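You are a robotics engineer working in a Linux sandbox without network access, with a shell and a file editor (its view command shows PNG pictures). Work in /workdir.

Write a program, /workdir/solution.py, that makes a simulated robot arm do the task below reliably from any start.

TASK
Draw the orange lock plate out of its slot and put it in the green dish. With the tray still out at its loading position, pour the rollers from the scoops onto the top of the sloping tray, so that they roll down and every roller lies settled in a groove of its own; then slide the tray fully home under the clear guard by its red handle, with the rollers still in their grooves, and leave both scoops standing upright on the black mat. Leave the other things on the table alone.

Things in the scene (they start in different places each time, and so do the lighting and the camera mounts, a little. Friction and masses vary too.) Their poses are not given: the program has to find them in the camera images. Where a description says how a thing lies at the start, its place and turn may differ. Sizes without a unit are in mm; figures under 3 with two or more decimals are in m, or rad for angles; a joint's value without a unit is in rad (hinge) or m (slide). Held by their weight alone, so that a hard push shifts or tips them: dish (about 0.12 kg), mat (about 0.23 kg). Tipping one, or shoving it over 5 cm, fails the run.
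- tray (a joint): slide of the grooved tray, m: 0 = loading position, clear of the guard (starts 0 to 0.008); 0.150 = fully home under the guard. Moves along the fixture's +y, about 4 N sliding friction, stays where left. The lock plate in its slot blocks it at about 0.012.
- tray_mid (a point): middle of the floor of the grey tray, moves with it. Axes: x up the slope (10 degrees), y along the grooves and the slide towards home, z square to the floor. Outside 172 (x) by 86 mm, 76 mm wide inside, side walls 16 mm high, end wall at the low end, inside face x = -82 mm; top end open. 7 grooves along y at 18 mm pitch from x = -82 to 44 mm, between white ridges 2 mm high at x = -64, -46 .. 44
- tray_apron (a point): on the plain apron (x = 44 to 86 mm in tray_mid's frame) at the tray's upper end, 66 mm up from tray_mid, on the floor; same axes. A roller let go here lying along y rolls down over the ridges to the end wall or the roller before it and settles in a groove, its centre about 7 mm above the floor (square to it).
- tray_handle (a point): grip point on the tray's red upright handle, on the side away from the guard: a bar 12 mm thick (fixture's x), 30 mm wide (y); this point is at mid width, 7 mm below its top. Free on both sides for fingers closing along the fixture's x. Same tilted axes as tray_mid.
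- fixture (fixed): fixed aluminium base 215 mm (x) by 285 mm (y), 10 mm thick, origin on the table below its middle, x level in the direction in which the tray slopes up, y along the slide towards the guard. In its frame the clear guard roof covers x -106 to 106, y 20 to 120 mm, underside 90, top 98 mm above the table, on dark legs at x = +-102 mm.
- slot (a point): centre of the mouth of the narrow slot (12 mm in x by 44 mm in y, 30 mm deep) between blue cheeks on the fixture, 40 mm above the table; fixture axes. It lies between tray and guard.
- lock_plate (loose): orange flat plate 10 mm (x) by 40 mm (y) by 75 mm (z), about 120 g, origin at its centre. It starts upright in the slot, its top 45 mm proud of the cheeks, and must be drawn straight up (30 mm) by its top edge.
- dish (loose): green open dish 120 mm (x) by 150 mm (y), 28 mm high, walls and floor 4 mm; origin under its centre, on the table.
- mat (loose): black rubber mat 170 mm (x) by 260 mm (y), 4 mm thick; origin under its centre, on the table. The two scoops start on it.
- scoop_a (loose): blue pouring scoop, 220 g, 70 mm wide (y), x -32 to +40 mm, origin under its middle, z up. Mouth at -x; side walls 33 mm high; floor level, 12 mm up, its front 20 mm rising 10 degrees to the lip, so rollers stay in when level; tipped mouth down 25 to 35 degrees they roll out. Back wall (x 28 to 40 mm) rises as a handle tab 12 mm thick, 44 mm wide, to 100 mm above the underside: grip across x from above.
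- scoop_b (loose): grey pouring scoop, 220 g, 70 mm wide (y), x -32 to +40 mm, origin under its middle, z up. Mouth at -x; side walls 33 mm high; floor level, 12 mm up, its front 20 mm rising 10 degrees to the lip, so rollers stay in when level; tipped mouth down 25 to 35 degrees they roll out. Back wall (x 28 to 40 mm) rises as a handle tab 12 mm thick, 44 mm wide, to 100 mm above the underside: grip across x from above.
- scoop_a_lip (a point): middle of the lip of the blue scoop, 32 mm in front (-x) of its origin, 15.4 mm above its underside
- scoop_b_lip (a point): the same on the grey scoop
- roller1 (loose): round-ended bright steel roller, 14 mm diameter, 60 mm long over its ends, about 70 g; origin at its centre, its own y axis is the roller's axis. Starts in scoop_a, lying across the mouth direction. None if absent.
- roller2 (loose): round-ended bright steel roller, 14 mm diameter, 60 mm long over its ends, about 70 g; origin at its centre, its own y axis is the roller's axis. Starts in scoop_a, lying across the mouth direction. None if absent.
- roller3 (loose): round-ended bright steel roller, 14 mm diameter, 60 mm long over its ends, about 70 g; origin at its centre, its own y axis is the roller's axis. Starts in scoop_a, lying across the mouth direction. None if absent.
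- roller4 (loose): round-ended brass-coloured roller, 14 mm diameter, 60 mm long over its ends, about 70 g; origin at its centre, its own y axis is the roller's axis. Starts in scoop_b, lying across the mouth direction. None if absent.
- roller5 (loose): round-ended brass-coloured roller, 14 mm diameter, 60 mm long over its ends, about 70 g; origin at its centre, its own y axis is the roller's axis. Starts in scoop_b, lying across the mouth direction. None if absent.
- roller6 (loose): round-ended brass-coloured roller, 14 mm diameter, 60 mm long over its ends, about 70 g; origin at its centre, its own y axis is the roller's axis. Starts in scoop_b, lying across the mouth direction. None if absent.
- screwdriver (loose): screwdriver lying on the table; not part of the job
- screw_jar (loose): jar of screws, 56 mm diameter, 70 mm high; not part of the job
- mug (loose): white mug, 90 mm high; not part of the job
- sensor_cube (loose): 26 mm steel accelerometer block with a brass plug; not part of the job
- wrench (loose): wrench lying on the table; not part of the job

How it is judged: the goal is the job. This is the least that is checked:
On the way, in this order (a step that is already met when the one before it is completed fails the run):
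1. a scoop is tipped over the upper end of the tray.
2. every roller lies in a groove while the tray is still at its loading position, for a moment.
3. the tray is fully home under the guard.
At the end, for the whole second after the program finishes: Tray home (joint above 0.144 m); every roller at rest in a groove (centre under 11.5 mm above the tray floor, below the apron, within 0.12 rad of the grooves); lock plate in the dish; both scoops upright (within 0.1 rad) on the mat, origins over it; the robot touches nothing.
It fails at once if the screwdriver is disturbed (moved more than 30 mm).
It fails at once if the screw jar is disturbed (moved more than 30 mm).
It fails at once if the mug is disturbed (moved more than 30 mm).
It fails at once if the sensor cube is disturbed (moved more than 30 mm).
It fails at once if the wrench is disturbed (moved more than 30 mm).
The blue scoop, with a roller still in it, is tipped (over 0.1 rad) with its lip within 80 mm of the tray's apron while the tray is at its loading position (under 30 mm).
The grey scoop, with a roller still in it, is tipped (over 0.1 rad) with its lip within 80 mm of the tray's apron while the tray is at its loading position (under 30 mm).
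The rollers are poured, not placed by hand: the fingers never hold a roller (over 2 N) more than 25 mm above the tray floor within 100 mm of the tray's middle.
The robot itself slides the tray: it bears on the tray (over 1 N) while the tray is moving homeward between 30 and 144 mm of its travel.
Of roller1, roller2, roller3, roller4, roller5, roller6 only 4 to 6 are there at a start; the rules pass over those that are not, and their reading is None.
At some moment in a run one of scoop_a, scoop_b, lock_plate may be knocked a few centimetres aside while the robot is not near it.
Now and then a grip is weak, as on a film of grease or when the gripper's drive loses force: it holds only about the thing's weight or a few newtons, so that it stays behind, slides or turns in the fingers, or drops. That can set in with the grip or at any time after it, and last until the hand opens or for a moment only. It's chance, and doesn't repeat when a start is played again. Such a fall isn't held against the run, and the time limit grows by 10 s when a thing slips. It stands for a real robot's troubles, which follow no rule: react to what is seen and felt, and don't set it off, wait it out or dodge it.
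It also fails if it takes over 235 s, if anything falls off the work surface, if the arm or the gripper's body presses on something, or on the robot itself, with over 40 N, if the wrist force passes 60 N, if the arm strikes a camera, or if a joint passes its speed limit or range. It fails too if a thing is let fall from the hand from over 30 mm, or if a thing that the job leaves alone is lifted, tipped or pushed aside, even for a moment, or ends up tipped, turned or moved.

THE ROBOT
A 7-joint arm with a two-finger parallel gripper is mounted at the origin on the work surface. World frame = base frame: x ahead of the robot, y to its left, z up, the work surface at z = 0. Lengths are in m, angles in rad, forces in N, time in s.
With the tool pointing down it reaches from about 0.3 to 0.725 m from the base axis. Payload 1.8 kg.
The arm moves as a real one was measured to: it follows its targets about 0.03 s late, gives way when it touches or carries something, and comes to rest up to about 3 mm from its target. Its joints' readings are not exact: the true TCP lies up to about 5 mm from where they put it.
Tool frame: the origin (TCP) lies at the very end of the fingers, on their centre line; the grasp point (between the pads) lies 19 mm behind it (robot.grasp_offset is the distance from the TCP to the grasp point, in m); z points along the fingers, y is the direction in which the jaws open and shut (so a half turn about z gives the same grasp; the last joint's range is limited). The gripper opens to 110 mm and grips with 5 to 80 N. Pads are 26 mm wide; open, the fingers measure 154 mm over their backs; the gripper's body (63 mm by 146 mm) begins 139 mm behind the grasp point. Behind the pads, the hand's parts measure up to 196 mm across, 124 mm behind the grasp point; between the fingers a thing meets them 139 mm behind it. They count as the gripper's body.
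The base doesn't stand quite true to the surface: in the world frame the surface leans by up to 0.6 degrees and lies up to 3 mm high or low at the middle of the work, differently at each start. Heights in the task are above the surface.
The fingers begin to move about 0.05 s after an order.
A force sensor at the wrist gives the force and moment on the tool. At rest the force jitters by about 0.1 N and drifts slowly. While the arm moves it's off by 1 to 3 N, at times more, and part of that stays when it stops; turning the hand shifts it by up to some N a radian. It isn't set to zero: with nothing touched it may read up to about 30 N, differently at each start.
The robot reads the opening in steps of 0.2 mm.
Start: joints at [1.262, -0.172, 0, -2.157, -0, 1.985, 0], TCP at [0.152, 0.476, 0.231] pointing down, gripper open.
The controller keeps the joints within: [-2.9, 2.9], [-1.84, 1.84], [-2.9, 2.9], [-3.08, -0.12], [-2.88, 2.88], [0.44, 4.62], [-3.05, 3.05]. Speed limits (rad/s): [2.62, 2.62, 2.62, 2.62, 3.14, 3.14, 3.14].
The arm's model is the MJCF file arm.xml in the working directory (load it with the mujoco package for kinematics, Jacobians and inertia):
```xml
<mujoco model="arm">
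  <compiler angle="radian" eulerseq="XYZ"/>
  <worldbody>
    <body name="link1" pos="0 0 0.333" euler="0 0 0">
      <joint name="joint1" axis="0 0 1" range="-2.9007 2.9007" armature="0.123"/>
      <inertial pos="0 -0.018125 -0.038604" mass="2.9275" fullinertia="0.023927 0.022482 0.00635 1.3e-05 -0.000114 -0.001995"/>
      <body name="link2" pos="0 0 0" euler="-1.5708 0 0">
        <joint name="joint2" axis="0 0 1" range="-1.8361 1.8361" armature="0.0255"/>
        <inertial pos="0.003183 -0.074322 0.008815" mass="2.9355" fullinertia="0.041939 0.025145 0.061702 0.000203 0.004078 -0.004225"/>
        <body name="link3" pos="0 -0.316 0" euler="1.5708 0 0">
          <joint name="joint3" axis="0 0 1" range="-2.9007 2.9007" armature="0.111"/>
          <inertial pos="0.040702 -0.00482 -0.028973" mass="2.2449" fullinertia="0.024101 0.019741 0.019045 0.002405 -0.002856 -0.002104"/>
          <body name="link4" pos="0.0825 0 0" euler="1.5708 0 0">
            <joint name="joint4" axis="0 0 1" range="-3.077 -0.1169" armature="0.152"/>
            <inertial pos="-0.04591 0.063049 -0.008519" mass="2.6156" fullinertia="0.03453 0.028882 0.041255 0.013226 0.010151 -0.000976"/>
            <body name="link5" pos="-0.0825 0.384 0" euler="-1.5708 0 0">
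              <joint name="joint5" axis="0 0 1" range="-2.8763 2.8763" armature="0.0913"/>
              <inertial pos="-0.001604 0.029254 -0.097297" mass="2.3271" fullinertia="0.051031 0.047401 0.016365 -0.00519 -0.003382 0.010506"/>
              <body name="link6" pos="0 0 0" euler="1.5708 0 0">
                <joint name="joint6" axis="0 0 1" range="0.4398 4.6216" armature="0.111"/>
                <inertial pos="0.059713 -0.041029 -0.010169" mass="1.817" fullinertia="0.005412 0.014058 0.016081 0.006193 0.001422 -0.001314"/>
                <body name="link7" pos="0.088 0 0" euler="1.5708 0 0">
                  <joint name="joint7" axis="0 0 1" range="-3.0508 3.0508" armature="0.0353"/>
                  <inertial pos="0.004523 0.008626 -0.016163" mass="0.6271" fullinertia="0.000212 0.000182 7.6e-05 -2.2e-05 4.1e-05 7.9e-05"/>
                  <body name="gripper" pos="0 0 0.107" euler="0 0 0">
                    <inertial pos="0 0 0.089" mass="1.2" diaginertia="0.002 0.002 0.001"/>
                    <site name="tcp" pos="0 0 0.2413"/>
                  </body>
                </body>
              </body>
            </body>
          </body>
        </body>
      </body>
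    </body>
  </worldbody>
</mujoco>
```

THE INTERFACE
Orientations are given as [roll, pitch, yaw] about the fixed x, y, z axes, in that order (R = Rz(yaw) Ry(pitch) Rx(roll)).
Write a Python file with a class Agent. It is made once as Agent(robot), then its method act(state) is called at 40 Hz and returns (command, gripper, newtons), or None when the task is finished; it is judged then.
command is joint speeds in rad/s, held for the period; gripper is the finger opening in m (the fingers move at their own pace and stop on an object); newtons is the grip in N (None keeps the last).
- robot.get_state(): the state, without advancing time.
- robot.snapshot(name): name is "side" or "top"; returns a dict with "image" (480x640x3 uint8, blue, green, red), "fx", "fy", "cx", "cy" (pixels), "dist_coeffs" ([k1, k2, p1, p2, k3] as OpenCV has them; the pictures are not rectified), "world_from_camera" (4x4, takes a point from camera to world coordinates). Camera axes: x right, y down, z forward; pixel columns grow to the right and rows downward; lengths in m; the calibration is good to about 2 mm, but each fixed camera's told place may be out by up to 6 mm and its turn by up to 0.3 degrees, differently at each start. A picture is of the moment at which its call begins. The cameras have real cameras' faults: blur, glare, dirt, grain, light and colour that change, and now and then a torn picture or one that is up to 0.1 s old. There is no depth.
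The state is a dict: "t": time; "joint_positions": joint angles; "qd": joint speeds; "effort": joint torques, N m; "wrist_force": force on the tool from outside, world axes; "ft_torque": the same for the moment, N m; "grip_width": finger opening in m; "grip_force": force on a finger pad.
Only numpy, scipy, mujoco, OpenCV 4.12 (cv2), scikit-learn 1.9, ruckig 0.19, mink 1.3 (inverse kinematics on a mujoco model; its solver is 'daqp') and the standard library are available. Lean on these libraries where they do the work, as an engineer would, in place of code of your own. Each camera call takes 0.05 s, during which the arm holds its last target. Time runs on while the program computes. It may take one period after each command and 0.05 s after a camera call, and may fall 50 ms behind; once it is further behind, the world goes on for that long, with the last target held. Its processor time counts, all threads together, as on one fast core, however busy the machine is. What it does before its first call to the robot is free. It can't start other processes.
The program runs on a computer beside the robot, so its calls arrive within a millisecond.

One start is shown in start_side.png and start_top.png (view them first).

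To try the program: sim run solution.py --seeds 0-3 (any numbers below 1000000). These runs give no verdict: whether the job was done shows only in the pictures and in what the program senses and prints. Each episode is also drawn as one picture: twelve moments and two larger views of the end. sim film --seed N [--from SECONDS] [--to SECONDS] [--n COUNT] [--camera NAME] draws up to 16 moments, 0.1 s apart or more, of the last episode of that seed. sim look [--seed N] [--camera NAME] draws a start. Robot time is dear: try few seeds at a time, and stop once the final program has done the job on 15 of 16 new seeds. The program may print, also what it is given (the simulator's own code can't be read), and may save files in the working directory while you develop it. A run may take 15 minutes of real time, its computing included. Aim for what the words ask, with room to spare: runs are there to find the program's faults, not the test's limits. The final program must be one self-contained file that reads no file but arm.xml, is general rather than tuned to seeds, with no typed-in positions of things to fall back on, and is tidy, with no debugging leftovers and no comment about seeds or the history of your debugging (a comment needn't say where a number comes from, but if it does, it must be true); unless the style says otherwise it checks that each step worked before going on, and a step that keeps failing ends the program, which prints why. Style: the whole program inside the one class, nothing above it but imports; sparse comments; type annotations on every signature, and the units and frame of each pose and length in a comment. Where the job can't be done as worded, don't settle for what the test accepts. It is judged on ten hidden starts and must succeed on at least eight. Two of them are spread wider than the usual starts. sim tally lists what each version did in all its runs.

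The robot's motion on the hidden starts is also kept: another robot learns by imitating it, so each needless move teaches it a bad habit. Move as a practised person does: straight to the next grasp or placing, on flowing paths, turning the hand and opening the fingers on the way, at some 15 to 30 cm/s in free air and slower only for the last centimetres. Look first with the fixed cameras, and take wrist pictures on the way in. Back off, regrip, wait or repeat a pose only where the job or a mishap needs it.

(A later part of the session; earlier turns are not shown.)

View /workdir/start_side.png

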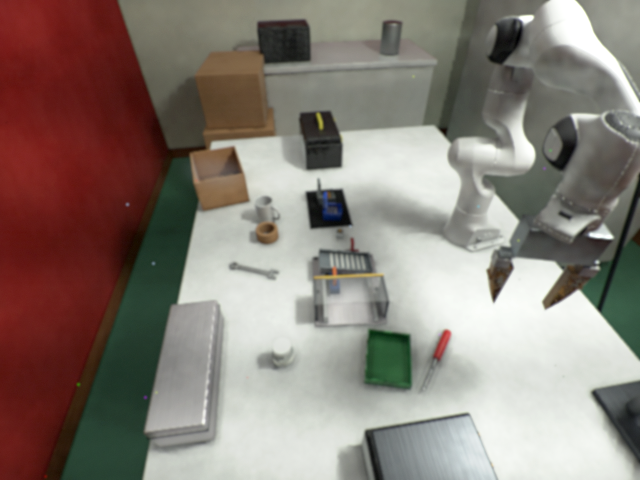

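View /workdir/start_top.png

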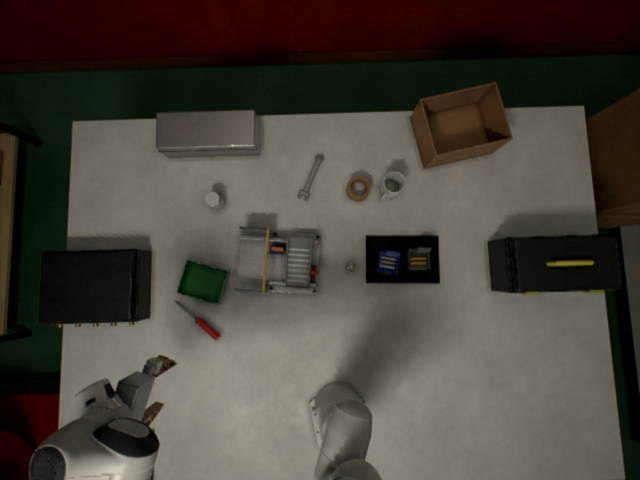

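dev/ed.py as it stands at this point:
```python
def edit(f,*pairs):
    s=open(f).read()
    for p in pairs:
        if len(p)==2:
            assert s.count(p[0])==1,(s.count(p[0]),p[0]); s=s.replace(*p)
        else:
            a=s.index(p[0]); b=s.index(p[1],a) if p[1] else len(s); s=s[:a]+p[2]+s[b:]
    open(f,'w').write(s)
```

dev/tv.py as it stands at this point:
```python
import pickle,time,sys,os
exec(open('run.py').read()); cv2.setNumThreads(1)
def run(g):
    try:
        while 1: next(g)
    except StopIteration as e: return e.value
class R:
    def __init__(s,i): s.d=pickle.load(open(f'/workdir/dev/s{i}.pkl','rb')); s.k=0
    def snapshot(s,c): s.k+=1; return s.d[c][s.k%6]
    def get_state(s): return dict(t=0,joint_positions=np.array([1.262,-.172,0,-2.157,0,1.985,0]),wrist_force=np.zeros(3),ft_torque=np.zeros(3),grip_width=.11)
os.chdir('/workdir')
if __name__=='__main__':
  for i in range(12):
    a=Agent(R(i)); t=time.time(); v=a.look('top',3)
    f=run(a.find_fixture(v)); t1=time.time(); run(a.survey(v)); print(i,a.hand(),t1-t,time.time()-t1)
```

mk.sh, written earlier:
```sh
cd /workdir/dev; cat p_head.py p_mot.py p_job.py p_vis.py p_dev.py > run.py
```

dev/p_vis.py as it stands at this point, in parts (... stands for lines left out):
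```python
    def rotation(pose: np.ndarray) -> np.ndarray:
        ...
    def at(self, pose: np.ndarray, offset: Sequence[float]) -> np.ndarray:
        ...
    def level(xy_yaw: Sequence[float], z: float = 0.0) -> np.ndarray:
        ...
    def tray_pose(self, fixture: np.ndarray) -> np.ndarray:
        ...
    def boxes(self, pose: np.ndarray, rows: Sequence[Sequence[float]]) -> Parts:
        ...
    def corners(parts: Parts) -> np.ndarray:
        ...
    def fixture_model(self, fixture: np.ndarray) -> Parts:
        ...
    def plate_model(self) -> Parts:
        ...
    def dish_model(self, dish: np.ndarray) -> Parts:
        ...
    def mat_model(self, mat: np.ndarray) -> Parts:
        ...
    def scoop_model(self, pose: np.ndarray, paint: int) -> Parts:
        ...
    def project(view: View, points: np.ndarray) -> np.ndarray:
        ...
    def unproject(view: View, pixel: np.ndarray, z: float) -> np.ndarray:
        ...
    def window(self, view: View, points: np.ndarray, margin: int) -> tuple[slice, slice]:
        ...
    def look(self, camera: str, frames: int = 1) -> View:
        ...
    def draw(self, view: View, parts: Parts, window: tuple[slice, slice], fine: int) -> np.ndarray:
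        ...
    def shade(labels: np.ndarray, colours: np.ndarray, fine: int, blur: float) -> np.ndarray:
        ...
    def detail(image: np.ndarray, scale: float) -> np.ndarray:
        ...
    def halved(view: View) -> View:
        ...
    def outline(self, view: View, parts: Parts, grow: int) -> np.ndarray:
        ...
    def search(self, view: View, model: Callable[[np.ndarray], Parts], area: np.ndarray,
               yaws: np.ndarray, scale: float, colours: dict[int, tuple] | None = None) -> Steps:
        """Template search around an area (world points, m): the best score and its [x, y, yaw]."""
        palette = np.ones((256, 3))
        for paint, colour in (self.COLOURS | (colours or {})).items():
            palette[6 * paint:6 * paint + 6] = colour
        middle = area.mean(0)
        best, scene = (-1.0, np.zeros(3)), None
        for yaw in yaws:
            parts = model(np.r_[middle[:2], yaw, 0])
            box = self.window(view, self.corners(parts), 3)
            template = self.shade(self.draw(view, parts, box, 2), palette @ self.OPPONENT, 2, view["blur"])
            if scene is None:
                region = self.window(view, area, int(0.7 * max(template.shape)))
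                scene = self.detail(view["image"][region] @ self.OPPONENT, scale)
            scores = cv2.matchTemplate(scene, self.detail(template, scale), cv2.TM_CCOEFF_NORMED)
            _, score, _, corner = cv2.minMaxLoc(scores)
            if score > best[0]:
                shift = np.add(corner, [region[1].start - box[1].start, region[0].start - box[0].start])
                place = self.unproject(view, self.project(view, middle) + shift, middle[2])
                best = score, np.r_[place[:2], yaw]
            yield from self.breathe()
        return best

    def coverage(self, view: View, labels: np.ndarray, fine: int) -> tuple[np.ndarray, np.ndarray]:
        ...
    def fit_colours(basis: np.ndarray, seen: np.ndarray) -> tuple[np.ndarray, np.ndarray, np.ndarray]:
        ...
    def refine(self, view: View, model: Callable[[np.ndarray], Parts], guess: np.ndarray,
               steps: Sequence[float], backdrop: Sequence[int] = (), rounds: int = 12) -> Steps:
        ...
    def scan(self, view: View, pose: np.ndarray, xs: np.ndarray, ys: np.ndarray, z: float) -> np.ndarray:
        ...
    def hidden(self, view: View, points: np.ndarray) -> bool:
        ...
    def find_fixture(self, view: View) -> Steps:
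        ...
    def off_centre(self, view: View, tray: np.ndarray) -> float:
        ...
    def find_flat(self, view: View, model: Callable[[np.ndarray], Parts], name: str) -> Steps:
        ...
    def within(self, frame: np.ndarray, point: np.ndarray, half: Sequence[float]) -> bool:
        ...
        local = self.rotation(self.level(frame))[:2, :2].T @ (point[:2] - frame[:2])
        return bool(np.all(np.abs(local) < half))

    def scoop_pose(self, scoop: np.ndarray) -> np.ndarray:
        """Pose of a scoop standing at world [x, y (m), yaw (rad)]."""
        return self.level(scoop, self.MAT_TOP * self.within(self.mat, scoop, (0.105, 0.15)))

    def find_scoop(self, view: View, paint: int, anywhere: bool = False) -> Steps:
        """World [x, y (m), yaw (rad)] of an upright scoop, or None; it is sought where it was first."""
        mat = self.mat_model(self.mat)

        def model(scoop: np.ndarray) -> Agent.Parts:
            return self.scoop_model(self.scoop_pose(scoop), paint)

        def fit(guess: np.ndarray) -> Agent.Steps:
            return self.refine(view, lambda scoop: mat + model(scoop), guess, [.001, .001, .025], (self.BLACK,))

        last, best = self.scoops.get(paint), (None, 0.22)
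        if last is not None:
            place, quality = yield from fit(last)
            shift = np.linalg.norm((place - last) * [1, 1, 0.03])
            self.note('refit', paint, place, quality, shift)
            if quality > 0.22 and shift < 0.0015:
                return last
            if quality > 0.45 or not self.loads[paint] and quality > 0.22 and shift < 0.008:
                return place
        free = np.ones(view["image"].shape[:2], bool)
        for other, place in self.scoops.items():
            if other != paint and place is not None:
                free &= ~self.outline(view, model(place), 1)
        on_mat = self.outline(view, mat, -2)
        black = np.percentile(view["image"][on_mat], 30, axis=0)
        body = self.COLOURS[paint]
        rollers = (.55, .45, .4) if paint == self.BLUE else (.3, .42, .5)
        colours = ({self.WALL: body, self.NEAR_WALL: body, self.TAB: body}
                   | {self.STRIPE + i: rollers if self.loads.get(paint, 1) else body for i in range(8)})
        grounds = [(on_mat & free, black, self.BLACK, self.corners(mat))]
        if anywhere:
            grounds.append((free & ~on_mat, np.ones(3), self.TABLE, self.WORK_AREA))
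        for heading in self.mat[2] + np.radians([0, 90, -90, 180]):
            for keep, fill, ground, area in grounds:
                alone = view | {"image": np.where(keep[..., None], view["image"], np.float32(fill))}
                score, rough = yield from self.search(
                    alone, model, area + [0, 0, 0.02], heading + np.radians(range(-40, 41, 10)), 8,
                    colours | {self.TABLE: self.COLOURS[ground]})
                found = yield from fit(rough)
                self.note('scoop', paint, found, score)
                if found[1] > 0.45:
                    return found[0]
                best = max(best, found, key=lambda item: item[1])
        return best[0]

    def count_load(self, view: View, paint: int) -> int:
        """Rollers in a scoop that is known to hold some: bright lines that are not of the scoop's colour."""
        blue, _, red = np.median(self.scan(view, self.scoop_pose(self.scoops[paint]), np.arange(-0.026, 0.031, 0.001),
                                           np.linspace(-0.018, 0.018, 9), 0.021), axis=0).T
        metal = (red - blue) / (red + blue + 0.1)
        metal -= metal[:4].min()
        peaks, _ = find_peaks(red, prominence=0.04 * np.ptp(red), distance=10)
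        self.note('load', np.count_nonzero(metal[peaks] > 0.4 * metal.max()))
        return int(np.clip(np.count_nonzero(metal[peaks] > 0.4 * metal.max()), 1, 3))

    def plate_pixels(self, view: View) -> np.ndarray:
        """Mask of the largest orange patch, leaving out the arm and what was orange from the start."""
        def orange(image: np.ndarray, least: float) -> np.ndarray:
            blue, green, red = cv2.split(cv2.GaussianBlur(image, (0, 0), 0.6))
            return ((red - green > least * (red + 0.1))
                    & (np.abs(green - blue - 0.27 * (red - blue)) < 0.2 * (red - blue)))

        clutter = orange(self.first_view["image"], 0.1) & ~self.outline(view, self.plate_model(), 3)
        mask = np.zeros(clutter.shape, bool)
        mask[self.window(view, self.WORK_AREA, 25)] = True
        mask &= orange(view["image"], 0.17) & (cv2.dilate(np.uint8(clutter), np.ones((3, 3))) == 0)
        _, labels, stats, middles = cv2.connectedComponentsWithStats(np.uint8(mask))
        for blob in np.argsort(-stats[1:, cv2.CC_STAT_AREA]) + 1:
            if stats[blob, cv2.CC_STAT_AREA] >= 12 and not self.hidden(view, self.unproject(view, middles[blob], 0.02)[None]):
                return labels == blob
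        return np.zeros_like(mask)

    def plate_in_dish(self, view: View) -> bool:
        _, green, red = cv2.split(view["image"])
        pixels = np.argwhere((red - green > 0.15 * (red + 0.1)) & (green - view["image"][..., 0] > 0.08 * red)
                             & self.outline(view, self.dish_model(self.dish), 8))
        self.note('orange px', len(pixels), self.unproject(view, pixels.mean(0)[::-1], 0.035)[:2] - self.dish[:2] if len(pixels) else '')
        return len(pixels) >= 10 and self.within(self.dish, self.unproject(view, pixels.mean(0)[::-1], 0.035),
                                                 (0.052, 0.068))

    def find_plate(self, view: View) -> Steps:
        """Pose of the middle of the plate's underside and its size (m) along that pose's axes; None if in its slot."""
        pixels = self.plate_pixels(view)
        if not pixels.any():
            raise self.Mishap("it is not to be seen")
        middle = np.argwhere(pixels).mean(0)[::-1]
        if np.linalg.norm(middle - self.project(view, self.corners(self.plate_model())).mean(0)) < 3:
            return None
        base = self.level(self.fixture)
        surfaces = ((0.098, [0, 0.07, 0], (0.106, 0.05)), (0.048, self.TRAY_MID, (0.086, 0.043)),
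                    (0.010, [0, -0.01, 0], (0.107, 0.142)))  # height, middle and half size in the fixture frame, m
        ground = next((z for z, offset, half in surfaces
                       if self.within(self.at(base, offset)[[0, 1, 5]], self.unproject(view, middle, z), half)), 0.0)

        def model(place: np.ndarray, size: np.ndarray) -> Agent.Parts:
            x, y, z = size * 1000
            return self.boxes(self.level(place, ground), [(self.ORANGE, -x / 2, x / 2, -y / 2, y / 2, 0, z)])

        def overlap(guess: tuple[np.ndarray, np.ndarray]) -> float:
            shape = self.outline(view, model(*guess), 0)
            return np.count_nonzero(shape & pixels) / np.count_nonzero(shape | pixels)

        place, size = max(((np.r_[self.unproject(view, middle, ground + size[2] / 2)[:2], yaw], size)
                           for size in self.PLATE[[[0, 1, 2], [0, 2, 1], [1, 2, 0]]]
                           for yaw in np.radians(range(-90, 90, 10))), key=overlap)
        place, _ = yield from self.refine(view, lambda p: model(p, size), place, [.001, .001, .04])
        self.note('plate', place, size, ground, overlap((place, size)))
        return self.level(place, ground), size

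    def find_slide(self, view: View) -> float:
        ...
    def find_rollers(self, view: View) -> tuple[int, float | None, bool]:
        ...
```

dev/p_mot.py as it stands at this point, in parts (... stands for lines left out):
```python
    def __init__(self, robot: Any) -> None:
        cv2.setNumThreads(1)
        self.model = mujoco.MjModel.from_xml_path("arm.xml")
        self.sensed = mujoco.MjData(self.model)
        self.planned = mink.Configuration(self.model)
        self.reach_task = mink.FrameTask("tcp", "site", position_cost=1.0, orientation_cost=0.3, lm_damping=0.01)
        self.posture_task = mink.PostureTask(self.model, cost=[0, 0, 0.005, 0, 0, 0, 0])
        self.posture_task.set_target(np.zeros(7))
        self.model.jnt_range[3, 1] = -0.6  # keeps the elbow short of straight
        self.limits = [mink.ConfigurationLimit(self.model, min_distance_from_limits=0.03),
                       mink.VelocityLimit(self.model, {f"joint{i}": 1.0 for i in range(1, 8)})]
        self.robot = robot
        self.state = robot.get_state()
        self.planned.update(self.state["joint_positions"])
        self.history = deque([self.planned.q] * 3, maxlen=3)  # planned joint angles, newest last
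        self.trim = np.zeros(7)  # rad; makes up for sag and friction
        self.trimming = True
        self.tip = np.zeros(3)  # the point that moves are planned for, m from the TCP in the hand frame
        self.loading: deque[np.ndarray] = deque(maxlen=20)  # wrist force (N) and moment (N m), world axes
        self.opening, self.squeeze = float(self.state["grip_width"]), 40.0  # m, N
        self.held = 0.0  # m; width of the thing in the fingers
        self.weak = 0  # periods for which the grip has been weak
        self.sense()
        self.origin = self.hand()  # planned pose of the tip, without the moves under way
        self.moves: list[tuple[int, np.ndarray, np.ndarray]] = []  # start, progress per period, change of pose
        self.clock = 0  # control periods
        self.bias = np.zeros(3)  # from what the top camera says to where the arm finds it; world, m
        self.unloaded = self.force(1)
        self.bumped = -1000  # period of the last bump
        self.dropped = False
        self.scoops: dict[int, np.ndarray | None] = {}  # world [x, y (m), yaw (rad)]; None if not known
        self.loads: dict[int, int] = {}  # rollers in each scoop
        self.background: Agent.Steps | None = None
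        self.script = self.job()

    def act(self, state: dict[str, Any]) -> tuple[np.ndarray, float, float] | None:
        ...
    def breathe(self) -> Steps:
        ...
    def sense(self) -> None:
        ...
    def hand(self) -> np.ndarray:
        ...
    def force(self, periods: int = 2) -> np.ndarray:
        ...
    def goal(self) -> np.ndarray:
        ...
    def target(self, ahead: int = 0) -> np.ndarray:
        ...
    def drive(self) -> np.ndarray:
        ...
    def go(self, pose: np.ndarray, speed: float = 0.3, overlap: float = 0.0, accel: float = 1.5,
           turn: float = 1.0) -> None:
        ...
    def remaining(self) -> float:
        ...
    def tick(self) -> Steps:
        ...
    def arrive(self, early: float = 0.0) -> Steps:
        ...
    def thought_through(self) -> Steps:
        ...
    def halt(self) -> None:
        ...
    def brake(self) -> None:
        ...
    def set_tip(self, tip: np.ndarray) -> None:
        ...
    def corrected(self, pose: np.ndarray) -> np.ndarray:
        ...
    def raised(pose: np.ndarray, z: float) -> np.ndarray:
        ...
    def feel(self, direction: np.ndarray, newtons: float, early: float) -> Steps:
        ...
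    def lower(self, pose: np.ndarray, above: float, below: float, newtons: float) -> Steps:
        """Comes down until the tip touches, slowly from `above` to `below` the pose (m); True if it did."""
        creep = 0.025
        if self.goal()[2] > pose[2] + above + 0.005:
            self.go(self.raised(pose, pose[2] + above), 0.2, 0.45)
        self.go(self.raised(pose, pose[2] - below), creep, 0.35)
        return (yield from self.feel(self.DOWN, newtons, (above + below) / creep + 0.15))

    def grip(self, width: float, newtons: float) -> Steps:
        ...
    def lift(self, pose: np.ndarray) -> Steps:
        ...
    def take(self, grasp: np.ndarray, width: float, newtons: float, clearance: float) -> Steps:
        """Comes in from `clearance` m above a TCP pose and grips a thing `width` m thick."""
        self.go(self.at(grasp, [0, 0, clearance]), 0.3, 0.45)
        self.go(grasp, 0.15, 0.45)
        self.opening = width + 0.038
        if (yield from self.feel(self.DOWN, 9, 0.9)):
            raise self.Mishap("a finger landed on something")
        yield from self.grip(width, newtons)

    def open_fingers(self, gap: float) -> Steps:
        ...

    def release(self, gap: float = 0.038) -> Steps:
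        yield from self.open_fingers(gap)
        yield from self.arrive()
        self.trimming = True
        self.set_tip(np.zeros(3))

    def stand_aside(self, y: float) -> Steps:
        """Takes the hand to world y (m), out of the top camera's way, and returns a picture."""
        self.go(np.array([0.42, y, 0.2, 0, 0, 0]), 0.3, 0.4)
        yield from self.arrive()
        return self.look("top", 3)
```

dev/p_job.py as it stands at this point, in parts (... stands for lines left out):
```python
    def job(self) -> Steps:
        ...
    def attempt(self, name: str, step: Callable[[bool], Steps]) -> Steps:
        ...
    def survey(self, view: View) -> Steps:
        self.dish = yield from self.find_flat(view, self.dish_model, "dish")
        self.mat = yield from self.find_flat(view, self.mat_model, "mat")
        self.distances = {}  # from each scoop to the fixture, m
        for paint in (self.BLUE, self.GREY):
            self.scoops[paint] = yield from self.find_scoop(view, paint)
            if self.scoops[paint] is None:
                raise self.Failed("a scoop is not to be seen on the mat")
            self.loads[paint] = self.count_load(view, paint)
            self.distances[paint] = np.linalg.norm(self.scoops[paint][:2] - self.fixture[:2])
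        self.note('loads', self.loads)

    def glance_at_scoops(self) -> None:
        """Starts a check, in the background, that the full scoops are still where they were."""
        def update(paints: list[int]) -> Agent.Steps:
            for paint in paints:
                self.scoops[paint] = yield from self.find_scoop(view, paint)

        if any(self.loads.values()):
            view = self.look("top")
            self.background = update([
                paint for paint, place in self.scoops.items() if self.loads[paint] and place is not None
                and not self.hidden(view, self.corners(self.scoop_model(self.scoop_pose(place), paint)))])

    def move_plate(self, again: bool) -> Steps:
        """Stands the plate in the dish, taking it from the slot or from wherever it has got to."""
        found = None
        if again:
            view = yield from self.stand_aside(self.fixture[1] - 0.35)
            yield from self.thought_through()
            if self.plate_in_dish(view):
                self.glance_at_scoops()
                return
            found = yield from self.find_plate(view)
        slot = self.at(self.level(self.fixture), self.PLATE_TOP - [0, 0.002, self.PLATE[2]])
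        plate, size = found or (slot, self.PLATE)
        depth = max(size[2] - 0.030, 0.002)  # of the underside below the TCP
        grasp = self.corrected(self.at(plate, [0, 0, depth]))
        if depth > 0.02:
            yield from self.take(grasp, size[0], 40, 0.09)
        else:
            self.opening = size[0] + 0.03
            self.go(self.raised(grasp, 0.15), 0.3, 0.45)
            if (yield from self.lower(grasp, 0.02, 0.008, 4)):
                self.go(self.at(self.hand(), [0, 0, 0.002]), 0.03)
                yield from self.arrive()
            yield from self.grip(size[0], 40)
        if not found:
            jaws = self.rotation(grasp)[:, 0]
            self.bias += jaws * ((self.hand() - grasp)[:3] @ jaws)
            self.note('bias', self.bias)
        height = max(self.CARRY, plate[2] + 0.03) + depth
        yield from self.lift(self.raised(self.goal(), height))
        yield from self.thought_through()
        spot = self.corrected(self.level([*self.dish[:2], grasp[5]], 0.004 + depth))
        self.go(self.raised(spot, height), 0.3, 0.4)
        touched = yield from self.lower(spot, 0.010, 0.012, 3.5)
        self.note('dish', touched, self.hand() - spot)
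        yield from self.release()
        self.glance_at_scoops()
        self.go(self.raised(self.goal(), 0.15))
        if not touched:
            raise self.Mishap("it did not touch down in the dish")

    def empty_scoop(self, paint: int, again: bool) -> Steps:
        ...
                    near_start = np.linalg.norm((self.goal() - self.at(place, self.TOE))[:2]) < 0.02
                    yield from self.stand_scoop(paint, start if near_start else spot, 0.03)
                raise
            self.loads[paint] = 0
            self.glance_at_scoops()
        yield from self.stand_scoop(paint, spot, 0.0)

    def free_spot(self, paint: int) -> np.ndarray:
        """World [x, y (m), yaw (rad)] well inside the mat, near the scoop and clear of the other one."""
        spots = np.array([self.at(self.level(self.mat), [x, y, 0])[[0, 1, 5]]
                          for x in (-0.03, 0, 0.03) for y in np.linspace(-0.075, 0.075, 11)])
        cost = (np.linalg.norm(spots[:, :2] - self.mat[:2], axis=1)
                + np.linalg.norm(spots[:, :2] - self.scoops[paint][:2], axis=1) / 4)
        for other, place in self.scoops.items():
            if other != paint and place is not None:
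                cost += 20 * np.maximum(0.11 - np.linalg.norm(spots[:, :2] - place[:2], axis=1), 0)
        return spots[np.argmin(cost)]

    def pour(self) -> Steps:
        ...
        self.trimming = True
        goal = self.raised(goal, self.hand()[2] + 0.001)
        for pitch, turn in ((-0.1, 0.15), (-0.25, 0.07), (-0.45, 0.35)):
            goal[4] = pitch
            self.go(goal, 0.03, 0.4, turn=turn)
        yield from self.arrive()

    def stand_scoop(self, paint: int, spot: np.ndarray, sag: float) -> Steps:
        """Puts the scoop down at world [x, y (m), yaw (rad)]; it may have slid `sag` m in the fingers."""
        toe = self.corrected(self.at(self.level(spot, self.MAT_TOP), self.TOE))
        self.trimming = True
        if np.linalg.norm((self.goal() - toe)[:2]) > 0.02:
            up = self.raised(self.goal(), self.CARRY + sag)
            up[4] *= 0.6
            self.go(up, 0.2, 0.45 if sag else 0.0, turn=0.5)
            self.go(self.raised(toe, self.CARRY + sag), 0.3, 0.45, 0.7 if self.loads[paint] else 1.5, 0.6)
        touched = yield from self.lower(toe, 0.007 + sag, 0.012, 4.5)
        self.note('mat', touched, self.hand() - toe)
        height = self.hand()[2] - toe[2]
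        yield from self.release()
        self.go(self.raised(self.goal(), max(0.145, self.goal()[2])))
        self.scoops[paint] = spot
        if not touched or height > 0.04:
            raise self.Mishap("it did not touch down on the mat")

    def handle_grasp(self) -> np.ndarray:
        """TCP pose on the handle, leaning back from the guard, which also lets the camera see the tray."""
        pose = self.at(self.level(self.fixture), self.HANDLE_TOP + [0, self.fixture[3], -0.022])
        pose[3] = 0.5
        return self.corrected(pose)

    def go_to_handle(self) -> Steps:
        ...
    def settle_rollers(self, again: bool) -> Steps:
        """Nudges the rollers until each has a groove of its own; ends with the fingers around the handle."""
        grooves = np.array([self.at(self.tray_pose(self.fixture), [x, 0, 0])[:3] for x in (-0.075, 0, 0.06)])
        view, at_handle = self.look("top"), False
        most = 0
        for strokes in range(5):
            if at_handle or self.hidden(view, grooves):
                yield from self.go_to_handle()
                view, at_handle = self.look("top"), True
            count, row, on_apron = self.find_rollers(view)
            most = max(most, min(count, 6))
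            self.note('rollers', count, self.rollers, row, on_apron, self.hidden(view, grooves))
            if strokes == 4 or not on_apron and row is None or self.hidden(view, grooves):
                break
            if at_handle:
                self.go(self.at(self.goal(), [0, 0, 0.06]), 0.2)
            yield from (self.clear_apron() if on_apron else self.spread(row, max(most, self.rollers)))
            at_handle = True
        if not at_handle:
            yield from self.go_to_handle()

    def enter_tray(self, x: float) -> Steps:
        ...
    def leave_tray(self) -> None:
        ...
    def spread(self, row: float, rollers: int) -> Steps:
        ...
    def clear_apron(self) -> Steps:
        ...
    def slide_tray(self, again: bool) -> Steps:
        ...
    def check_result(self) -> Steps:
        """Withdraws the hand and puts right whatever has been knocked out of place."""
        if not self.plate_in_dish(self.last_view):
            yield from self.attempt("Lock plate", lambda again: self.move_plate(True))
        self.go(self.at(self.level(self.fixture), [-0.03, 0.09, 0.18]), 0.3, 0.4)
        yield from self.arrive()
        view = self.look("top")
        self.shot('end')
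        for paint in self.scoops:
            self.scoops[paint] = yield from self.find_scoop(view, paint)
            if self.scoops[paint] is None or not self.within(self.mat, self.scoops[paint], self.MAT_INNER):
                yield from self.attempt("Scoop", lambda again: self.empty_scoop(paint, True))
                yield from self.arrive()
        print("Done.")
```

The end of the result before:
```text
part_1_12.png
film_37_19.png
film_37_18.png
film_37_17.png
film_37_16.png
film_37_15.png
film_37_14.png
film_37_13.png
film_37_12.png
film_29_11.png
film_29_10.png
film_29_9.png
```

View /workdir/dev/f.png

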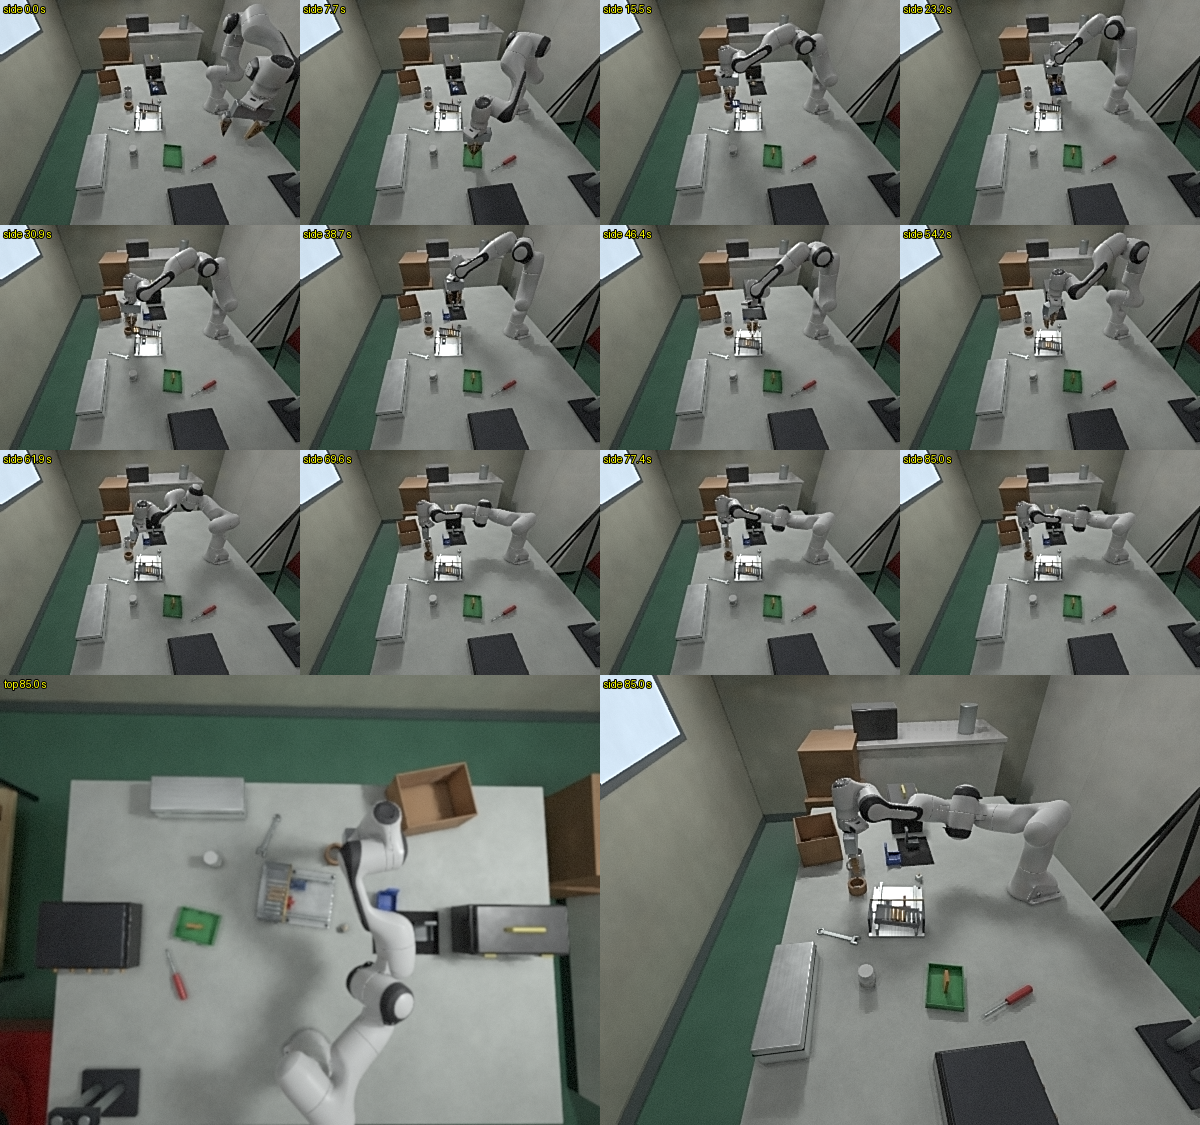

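```bash
cd /workdir/dev; python - <<'E'
from ed import edit
edit('p_vis.py',
("""               yaws: np.ndarray, scale: float, colours: dict[int, tuple] | None = None) -> Steps:
        \"\"\"Template search around an area (world points, m): the best score and its [x, y, yaw].\"\"\"""",
"""               yaws: np.ndarray, scale: float, colours: dict[int, tuple] | None = None) -> Steps:
        \"\"\"Template search around an area (world points, m): the best score and its world [x, y, yaw].

        A view may carry a "mask" of the pixels that count.
        \"\"\""""),
("""                scene = self.detail(view["image"][region] @ self.OPPONENT, scale)
""","""                scene = view["image"][region] @ self.OPPONENT
                mask = np.ones_like(scene) * (view["mask"][region][..., None] if "mask" in view else True)
                scene = mask * (scene - cv2.GaussianBlur(scene * mask, (0, 0), scale)
                                / (cv2.GaussianBlur(mask, (0, 0), scale) + 1e-6))
                scene += np.float32(0.01 * (np.indices(scene.shape).sum(0) % 2))  # keeps blank parts from matching
"""),
("    def find_scoop","    def count_load",'''    def find_scoop(self, view: View, paint: int) -> Steps:
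        """World [x, y (m), yaw (rad)] of an upright scoop, or None.

        It is sought where it was last, then on the mat, then on the table around that place.
        """
        mat = self.mat_model(self.mat)

        def model(scoop: np.ndarray) -> Agent.Parts:
            return self.scoop_model(self.scoop_pose(scoop), paint)

        def fit(guess: np.ndarray) -> Agent.Steps:
            return self.refine(view, lambda scoop: mat + model(scoop), guess, [.001, .001, .025], (self.BLACK,))

        last = self.scoops.get(paint)
        if last is not None:
            place, quality = yield from fit(last)
            shift = np.linalg.norm((place - last) * [1, 1, 0.03])
            self.note('refit', paint, place, quality, shift)
            if quality > 0.22 and shift < 0.002:
                return last
            if quality > 0.45 or not self.loads[paint] and quality > 0.22 and shift < 0.008:
                return place
        free = np.ones(view["image"].shape[:2], bool)
        for other, place in self.scoops.items():
            if other != paint:
                free &= ~self.outline(view, model(place), 0)
        grounds = [(view | {"mask": free & self.outline(view, mat, -2)}, self.BLACK, self.corners(mat))]
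        if last is not None:
            # Dividing by the first picture leaves only what has newly come onto the table.
            new = np.minimum((view["image"] + 0.05) / (self.first_view["image"] + 0.05), 1.1)
            around = np.array([[-0.15, -0.15, 0], [0.15, 0.15, 0]]) + [*last[:2], 0]
            grounds.append((view | {"image": new, "mask": free & ~self.outline(view, mat, 2)}, self.TABLE, around))
        body = self.COLOURS[paint]
        rollers = (.55, .45, .4) if paint == self.BLUE else (.3, .42, .5)
        colours = ({self.WALL: body, self.NEAR_WALL: body, self.TAB: body}
                   | {self.STRIPE + i: rollers if self.loads.get(paint, 1) else body for i in range(8)})
        best = None, 0.25
        for turn in np.radians([0, 90, -90, 180]):
            yaws = (self.mat if last is None else last)[2] + turn + np.radians(range(-40, 41, 10))
            for ground_view, ground, area in grounds:
                score, rough = yield from self.search(ground_view, model, area + [0, 0, 0.02], yaws, 8,
                                                      colours | {self.TABLE: self.COLOURS[ground]})
                place, quality = yield from fit(rough)
                self.note('scoop', paint, place, quality, score)
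                if ground == self.TABLE and self.outline(view, self.fixture_model(self.fixture), 0)[
                        tuple(np.int32(self.project(view, self.level(place)[:3]))[::-1])]:
                    continue
                best = max(best, (place, quality - 0.1 * bool(turn)), key=lambda item: item[1])
                if best[1] > 0.45:
                    break
            if best[1] > 0.33:
                break
        return best[0]

'''),
("""                if ground == self.TABLE and self.outline(view, self.fixture_model(self.fixture), 0)[
                        tuple(np.int32(self.project(view, self.level(place)[:3]))[::-1])]:
                    continue
""","""                if score < 0.35 or self.within(self.fixture, place, (0.107, 0.15)):
                    continue
"""),
("    def count_load","    def plate_pixels",'''    def count_load(self, view: View, paint: int) -> int:
        """Rollers in a scoop that holds some, from how much of its floor is not of its own colour."""
        blue, _, red = np.median(self.scan(view, self.scoop_pose(self.scoops[paint]), np.arange(-0.027, 0.027, 0.001),
                                           np.linspace(-0.018, 0.018, 9), 0.021), axis=0).T
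        metal = (red - blue) / (red + blue + 0.1)
        thirds = (metal[12:].reshape(3, 14)[:, 3:11] - np.median(metal[:4])).mean(1)
        self.note('load', (thirds / thirds.max()).round(2))
        return max(np.count_nonzero(thirds > 0.5 * thirds.max()), 1)

'''),
("    def plate_in_dish","    def find_plate",'''    def plate_in_dish(self, view: View) -> Steps:
        self.dish, _ = yield from self.refine(view, self.dish_model, self.dish, [.002, .002, .03], rounds=5)
        pixels = np.argwhere(self.plate_pixels(view) & self.outline(view, self.dish_model(self.dish), 8))
        self.note('orange px', len(pixels), self.unproject(view, pixels.mean(0)[::-1], 0.02)[:2] - self.dish[:2] if len(pixels) else '')
        return len(pixels) >= 10 and self.within(self.dish, self.unproject(view, pixels.mean(0)[::-1], 0.02),
                                                 (0.048, 0.064))

'''))
edit('p_mot.py',
("self.scoops: dict[int, np.ndarray | None] = {}  # world [x, y (m), yaw (rad)]; None if not known","self.scoops: dict[int, np.ndarray] = {}  # where each was last: world [x, y (m), yaw (rad)]\n        self.lost: set[int] = set()  # scoops that are no longer there"),
("    def feel(","    def lower",'''    def feel(self, direction: np.ndarray, newtons: float, early: float, sooner: float = np.inf) -> Steps:
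        """Runs the moves until something resists along a world direction; True if it did.

        It takes `newtons` to stop the last `early` s of them, and `sooner` newtons before that.
        """
        rest, listening = self.force(8), False
        while self.moves:
            if not listening and self.remaining() <= early:
                rest, listening = self.force(3), True
            yield from self.tick()
            if (rest - self.force(1)) @ direction > (newtons if listening else sooner):
                self.halt()
                self.trimming = False
                return True
        return False

'''),
("(above + below) / creep + 0.15))","(above + below) / creep + 0.15, 11))"),
("    def stand_aside","\0",'') if 0 else ("        self.go(np.array([0.42, y, 0.2, 0, 0, 0]), 0.3, 0.4)","        self.go(np.array([0.45, y, 0.17, 0, 0, 0]), 0.3, 0.4)"),
("        self.go(self.at(grasp, [0, 0, clearance]), 0.3, 0.45)\n","""        if np.linalg.norm(grasp[:2]) > 0.76:
            raise self.Mishap("it is out of reach")
        self.go(self.at(grasp, [0, 0, clearance]), 0.3, 0.45)
"""))
edit('p_job.py',
("            self.scoops[paint] = yield from self.find_scoop(view, paint)\n            if self.scoops[paint] is None:\n                raise self.Failed(\"a scoop is not to be seen on the mat\")\n",
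 "            if not (yield from self.locate_scoop(view, paint)):\n                raise self.Failed(\"a scoop is not to be seen on the mat\")\n"),
("    def glance_at_scoops","    def move_plate",'''    def locate_scoop(self, view: View, paint: int) -> Steps:
        """Updates the scoop's place; True if it was found."""
        place = yield from self.find_scoop(view, paint)
        if place is None:
            self.lost.add(paint)
        else:
            self.scoops[paint] = place
            self.lost.discard(paint)
        return place is not None

    def glance_at_scoops(self, but: int | None = None) -> None:
        """Starts a check, in the background, of whether the scoops in sight have been knocked aside."""
        def update(paints: list[int]) -> Agent.Steps:
            for paint in paints:
                yield from self.locate_scoop(view, paint)

        view = self.look("top")
        self.background = update([
            paint for paint, place in self.scoops.items() if paint != but
            and not self.hidden(view, self.corners(self.scoop_model(self.scoop_pose(place), paint)))])

'''),
('"""Stands the plate in the dish,','"""Lays the plate in the dish,'),
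("            if self.plate_in_dish(view):\n","            if (yield from self.plate_in_dish(view)):\n"),
("        height = max(self.CARRY, plate[2]","    def free_spot",'''        self.set_tip([0, 0, -depth])
        yield from self.lift(self.raised(self.goal(), max(self.CARRY, plate[2] + 0.03)))
        yield from self.thought_through()
        # A plate held upright is leaned back over its lower edge, so that it sinks flat as the hand draws away.
        spot = self.corrected(self.level([*self.dish[:2], np.arctan2(self.dish[1], self.dish[0])], 0.004))
        if depth > 0.005:
            spot = self.at(spot, [size[2] / 2 - 0.002, 0, 0.004]) + [0, 0, 0, 0, -0.8, 0]
        self.go(self.raised(spot, self.goal()[2]), 0.3, 0.4, turn=0.9)
        touched = yield from self.lower(spot, 0.012, 0.012, 3)
        self.note('dish', touched, self.hand() - spot)
        yield from self.release(0.022)
        self.glance_at_scoops()
        self.go(self.at(self.goal(), [0, 0, 0.05]), 0.15)
        self.go(self.raised(self.goal(), 0.15) * [1, 1, 1, 0, 0.5, 1], 0.3, 0.45)
        if not touched:
            raise self.Mishap("it did not touch down in the dish")

    def empty_scoop(self, paint: int, again: bool) -> Steps:
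        """Pours the scoop if it is still full, and stands it on the mat."""
        yield from self.thought_through()
        if again or paint in self.lost:
            view = yield from self.stand_aside(self.fixture[1] + 0.2)
            if not (yield from self.locate_scoop(view, paint)):
                raise self.Mishap("it is not to be seen standing upright")
            if not self.loads[paint] and self.within(self.mat, self.scoops[paint], self.MAT_INNER):
                return
        yield from self.move_scoop(paint)

    def move_scoop(self, paint: int) -> Steps:
        place = self.corrected(self.scoop_pose(self.scoops[paint]))
        yield from self.take(self.at(place, self.HOLD), 0.012, 60, 0.095)
        hold = self.rotation(place).T @ (self.hand() - place)[:3]
        self.set_tip(self.TOE - [self.HOLD[0], *hold[1:]])
        try:
            yield from self.lift(self.raised(self.goal(), self.CARRY) + [0, 0, 0, 0, 0.04, 0])  # mouth a little up
            if self.loads[paint]:
                yield from self.pour()
                self.loads[paint] = 0
                self.glance_at_scoops(but=paint)
            yield from self.stand_scoop(paint, 0.0)
        except self.Mishap:
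            if self.held:
                self.brake()
                yield from self.stand_scoop(paint, 0.03)
            else:
                self.scoops[paint] = (self.at(self.hand(), -self.TOE) - np.r_[self.bias, 0, 0, 0])[[0, 1, 5]]
            raise

'''),
("            if other != paint and place is not None:","            if other != paint:"),
("    def stand_scoop","    def handle_grasp",'''    def stand_scoop(self, paint: int, sag: float) -> Steps:
        """Puts the scoop down on the mat; it may have slid `sag` m in the fingers."""
        for _ in range(3):
            self.trimming = True
            self.go(self.raised(self.goal(), self.CARRY + sag) * [1, 1, 1, 1, 0.6, 1], 0.2, turn=0.5)
            yield from self.thought_through()
            spot = self.free_spot(paint)
            toe = self.corrected(self.at(self.level(spot, self.MAT_TOP), self.TOE))
            self.go(self.raised(toe, self.CARRY + sag), 0.3, 0.45, 0.7 if self.loads[paint] else 1.5, 0.6)
            touched = yield from self.lower(toe, 0.012 + sag, 0.012, 4)
            self.note('mat', touched, self.hand() - toe)
            if not touched or self.hand()[2] < toe[2] + 0.026 + sag:
                break
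            print("Something is in the way on the mat.")
            self.go(self.raised(self.goal(), self.CARRY + sag), 0.2)
            view = yield from self.stand_aside(self.fixture[1] + 0.15)
            yield from self.locate_scoop(view, self.BLUE + self.GREY - paint)
            sag = 0.03
        else:
            raise self.Failed("there is no room for the scoop on the mat")
        yield from self.release()
        self.go(self.raised(self.goal(), 0.145))
        self.scoops[paint] = spot
        if not touched:
            raise self.Mishap("it did not touch down on the mat")

'''),
("        if not at_handle:\n            yield from self.go_to_handle()\n",'''        if on_apron and not self.hidden(view, grooves):
            raise self.Failed("a roller stays on the apron")
        if count < self.rollers - (not self.dropped) and not self.hidden(view, grooves):
            raise self.Failed(f"only {count} of {self.rollers} rollers have reached the tray")
        if not at_handle:
            yield from self.go_to_handle()
'''),
("        if not self.plate_in_dish(self.last_view):","        if not (yield from self.plate_in_dish(self.last_view)):"),
("            self.scoops[paint] = yield from self.find_scoop(view, paint)\n            if self.scoops[paint] is None or not self.within","        print(\"Done",'''            yield from self.locate_scoop(view, paint)
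        for paint in self.scoops:
            if paint in self.lost or not self.within(self.mat, self.scoops[paint], self.MAT_INNER):
                yield from self.attempt("Scoop", lambda again: self.empty_scoop(paint, again))
        yield from self.arrive()
'''))
E
sh mk.sh; cat > tv2.py <<'E'
from tv import *
T=[(3,3),(3,3),(3,3),(3,3),(3,1),(3,3),(3,1),(3,2),(3,2),(2,3),(3,3),(2,2)]
for i in range(12):
    a=Agent(R(i)); o=[]; a.note=lambda *x:o.append(x[1] if x[0]=='load' else np.round(x[3:],2)) if x[0] in('load','scoop') else 0; v=Base.look(a,'top',3); a.first_view=v
    a.fixture=run(a.find_fixture(v)); run(a.survey(v));  print(i,*o,T[i])
for id in (4421669,4721597,4561198,4358547,4434582,4659504,4410011,4572225,4759346,4493541):
    L=pickle.load(open(f'dev/log_{id}.pkl','rb')); K=[k[2]|{'image':k[2]['image'].astype(np.float32)} for k in L['looks']]
    a=Agent(R(0)); o=[]; a.note=lambda *x:o.append(x[1]) if x[0]=='load' else 0;a.first_view=K[0]; a.fixture=L['vars']['fixture']; run(a.survey(K[0])); print(id,*o)
    a.loads={4:0,14:0}; a.note=lambda *x:print('    ',*[np.round(y,3) if not isinstance(y,str) else y for y in x])
    if id in(4421669,4721597,4659504,4759346,4493541):
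      for p in (4,14): t=time.time(); print('  ',p,run(a.locate_scoop(K[-1],p)),a.scoops[p],time.time()-t)
E
OMP_NUM_THREADS=1 python tv2.py
```

```text
0 [0.67 0.82] [0.98 1.   0.96] [0.66 0.82] [0.84 0.97 1.  ] (3, 3)
1 [0.61 0.84] [0.96 1.   0.9 ] [0.58 0.78] [0.81 0.91 1.  ] (3, 3)
2 [0.57 0.81] [0.97 1.   0.96] [0.54 0.75] [0.85 0.94 1.  ] (3, 3)
3 [0.61 0.8 ] [0.95 1.   0.98] [0.58 0.72] [0.81 0.92 1.  ] (3, 3)
4 [0.66 0.76] [0.96 1.   0.96] [0.67 0.6 ] [0.12 1.   0.56] (3, 1)
5 [0.65 0.79] [0.9  1.   0.94] [0.65 0.78] [0.84 0.98 1.  ] (3, 3)
6 [0.59 0.76] [0.96 1.   0.96] [0.6  0.72] [0.13 1.   0.3 ] (3, 1)
7 [0.62 0.78] [1.   1.   0.83] [0.61 0.68] [0.68 0.47 1.  ] (3, 2)
8 [0.56 0.49] [0.98 1.   0.95] [0.54 0.57] [0.85 1.   0.48] (3, 2)
9 [0.59 0.77] [0.99 1.   0.07] [0.53 0.78] [0.88 1.   0.93] (2, 3)
10 [0.65 0.73] [0.95 1.   0.93] [0.68 0.8 ] [0.93 1.   0.99] (3, 3)
11 [0.66 0.75] [0.02 1.   0.94] [0.63 0.61] [0.09 1.   0.89] (2, 2)
4421669 [0.95 1.   0.94] [0.81 0.9  1.  ]
     refit 4 [ 0.458 -0.419 -0.045] 0.241 0.01
     scoop 4 [ 0.436 -0.424 -0.007] 0.478 0.611
   4 True [ 0.4356 -0.4237 -0.0067] 0.5839922428131104
     refit 14 [ 0.472 -0.322  0.022] 0.076 0.011
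     scoop 14 [ 0.448 -0.311  0.156] 0.032 0.226
     scoop 14 [ 0.553 -0.29  -0.097] 0.436 0.549
   14 True [ 0.5527 -0.2903 -0.0972] 0.6395611763000488
4721597 [0.95 1.   0.98] [ 1.   -0.03 -0.07]
     refit 4 [ 0.474 -0.106  0.164] 0.137 0.002
     scoop 4 [ 0.5   -0.102  0.191] 0.303 0.555
     scoop 4 [ 0.438 -0.013  0.028] -0.446 0.481
     scoop 4 [ 0.505 -0.105  1.767] 0.207 0.52
     scoop 4 [ 0.436 -0.019  1.573] -0.217 0.467
     scoop 4 [ 0.503 -0.099 -1.359] 0.214 0.415
     scoop 4 [ 0.439 -0.013 -1.568] -0.128 0.446
     scoop 4 [ 0.51  -0.104  3.343] 0.235 0.524
     scoop 4 [ 0.442 -0.011  3.108] -0.068 0.463
   4 True [ 0.4996 -0.1017  0.1908] 1.4135949611663818
     refit 14 [ 0.514 -0.215  0.001] 0.122 0.005
     scoop 14 [ 0.511 -0.175  0.083] 0.395 0.721
     scoop 14 [ 0.437 -0.016  0.259] -0.394 0.355
   14 True [ 0.5109 -0.1747  0.0833] 0.4296128749847412
4561198 [ 1.   -0.36  0.95] [0.08 0.97 1.  ]
4358547 [0.89 1.   0.97] [0.72 0.31 1.  ]
4434582 [0.99 1.   0.96] [0.8  0.98 1.  ]
4659504 [ 1.   -0.08  1.  ] [0.9  0.99 1.  ]
     refit 4 [ 0.533 -0.225 -0.021] 0.069 0.007
     scoop 4 [ 0.458 -0.209  0.117] 0.548 0.637
   4 True [ 0.4584 -0.2087  0.1169] 0.27286767959594727
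     refit 14 [ 0.529 -0.335  0.008] 0.603 0.004
   14 True [ 0.5288 -0.3347  0.0081] 0.0466463565826416
4410011 [0.02 0.99 1.  ] [0.87 0.99 1.  ]
4572225 [0.97 0.39 1.  ] [1.   0.99 0.92]
4759346 [0.94 1.   0.91] [0.94 1.   0.98]
     refit 4 [ 0.56  -0.241 -0.1  ] 0.245 0.005
   4 True [ 0.5597 -0.2412 -0.0997] 0.08941769599914551
     refit 14 [ 0.564 -0.356 -0.088] 0.533 0.01
   14 True [ 0.5643 -0.3563 -0.0884] 0.09720230102539062
4493541 [0.98 1.   0.04] [0.95 1.   0.95]
     refit 4 [ 0.589 -0.329 -0.027] 0.159 0.005
     scoop 4 [ 0.603 -0.324 -0.042] 0.348 0.726
     scoop 4 [ 0.499 -0.118  0.068] -0.419 0.337
   4 True [ 0.6031 -0.3239 -0.042 ] 0.44744014739990234
     refit 14 [ 0.589 -0.216 -0.028] 0.199 0.011
     scoop 14 [ 0.579 -0.204 -0.035] 0.41 0.795
     scoop 14 [ 0.596 -0.098  0.123] 0.039 0.475
   14 True [ 0.5791 -0.2044 -0.0348] 0.44810009002685547
```

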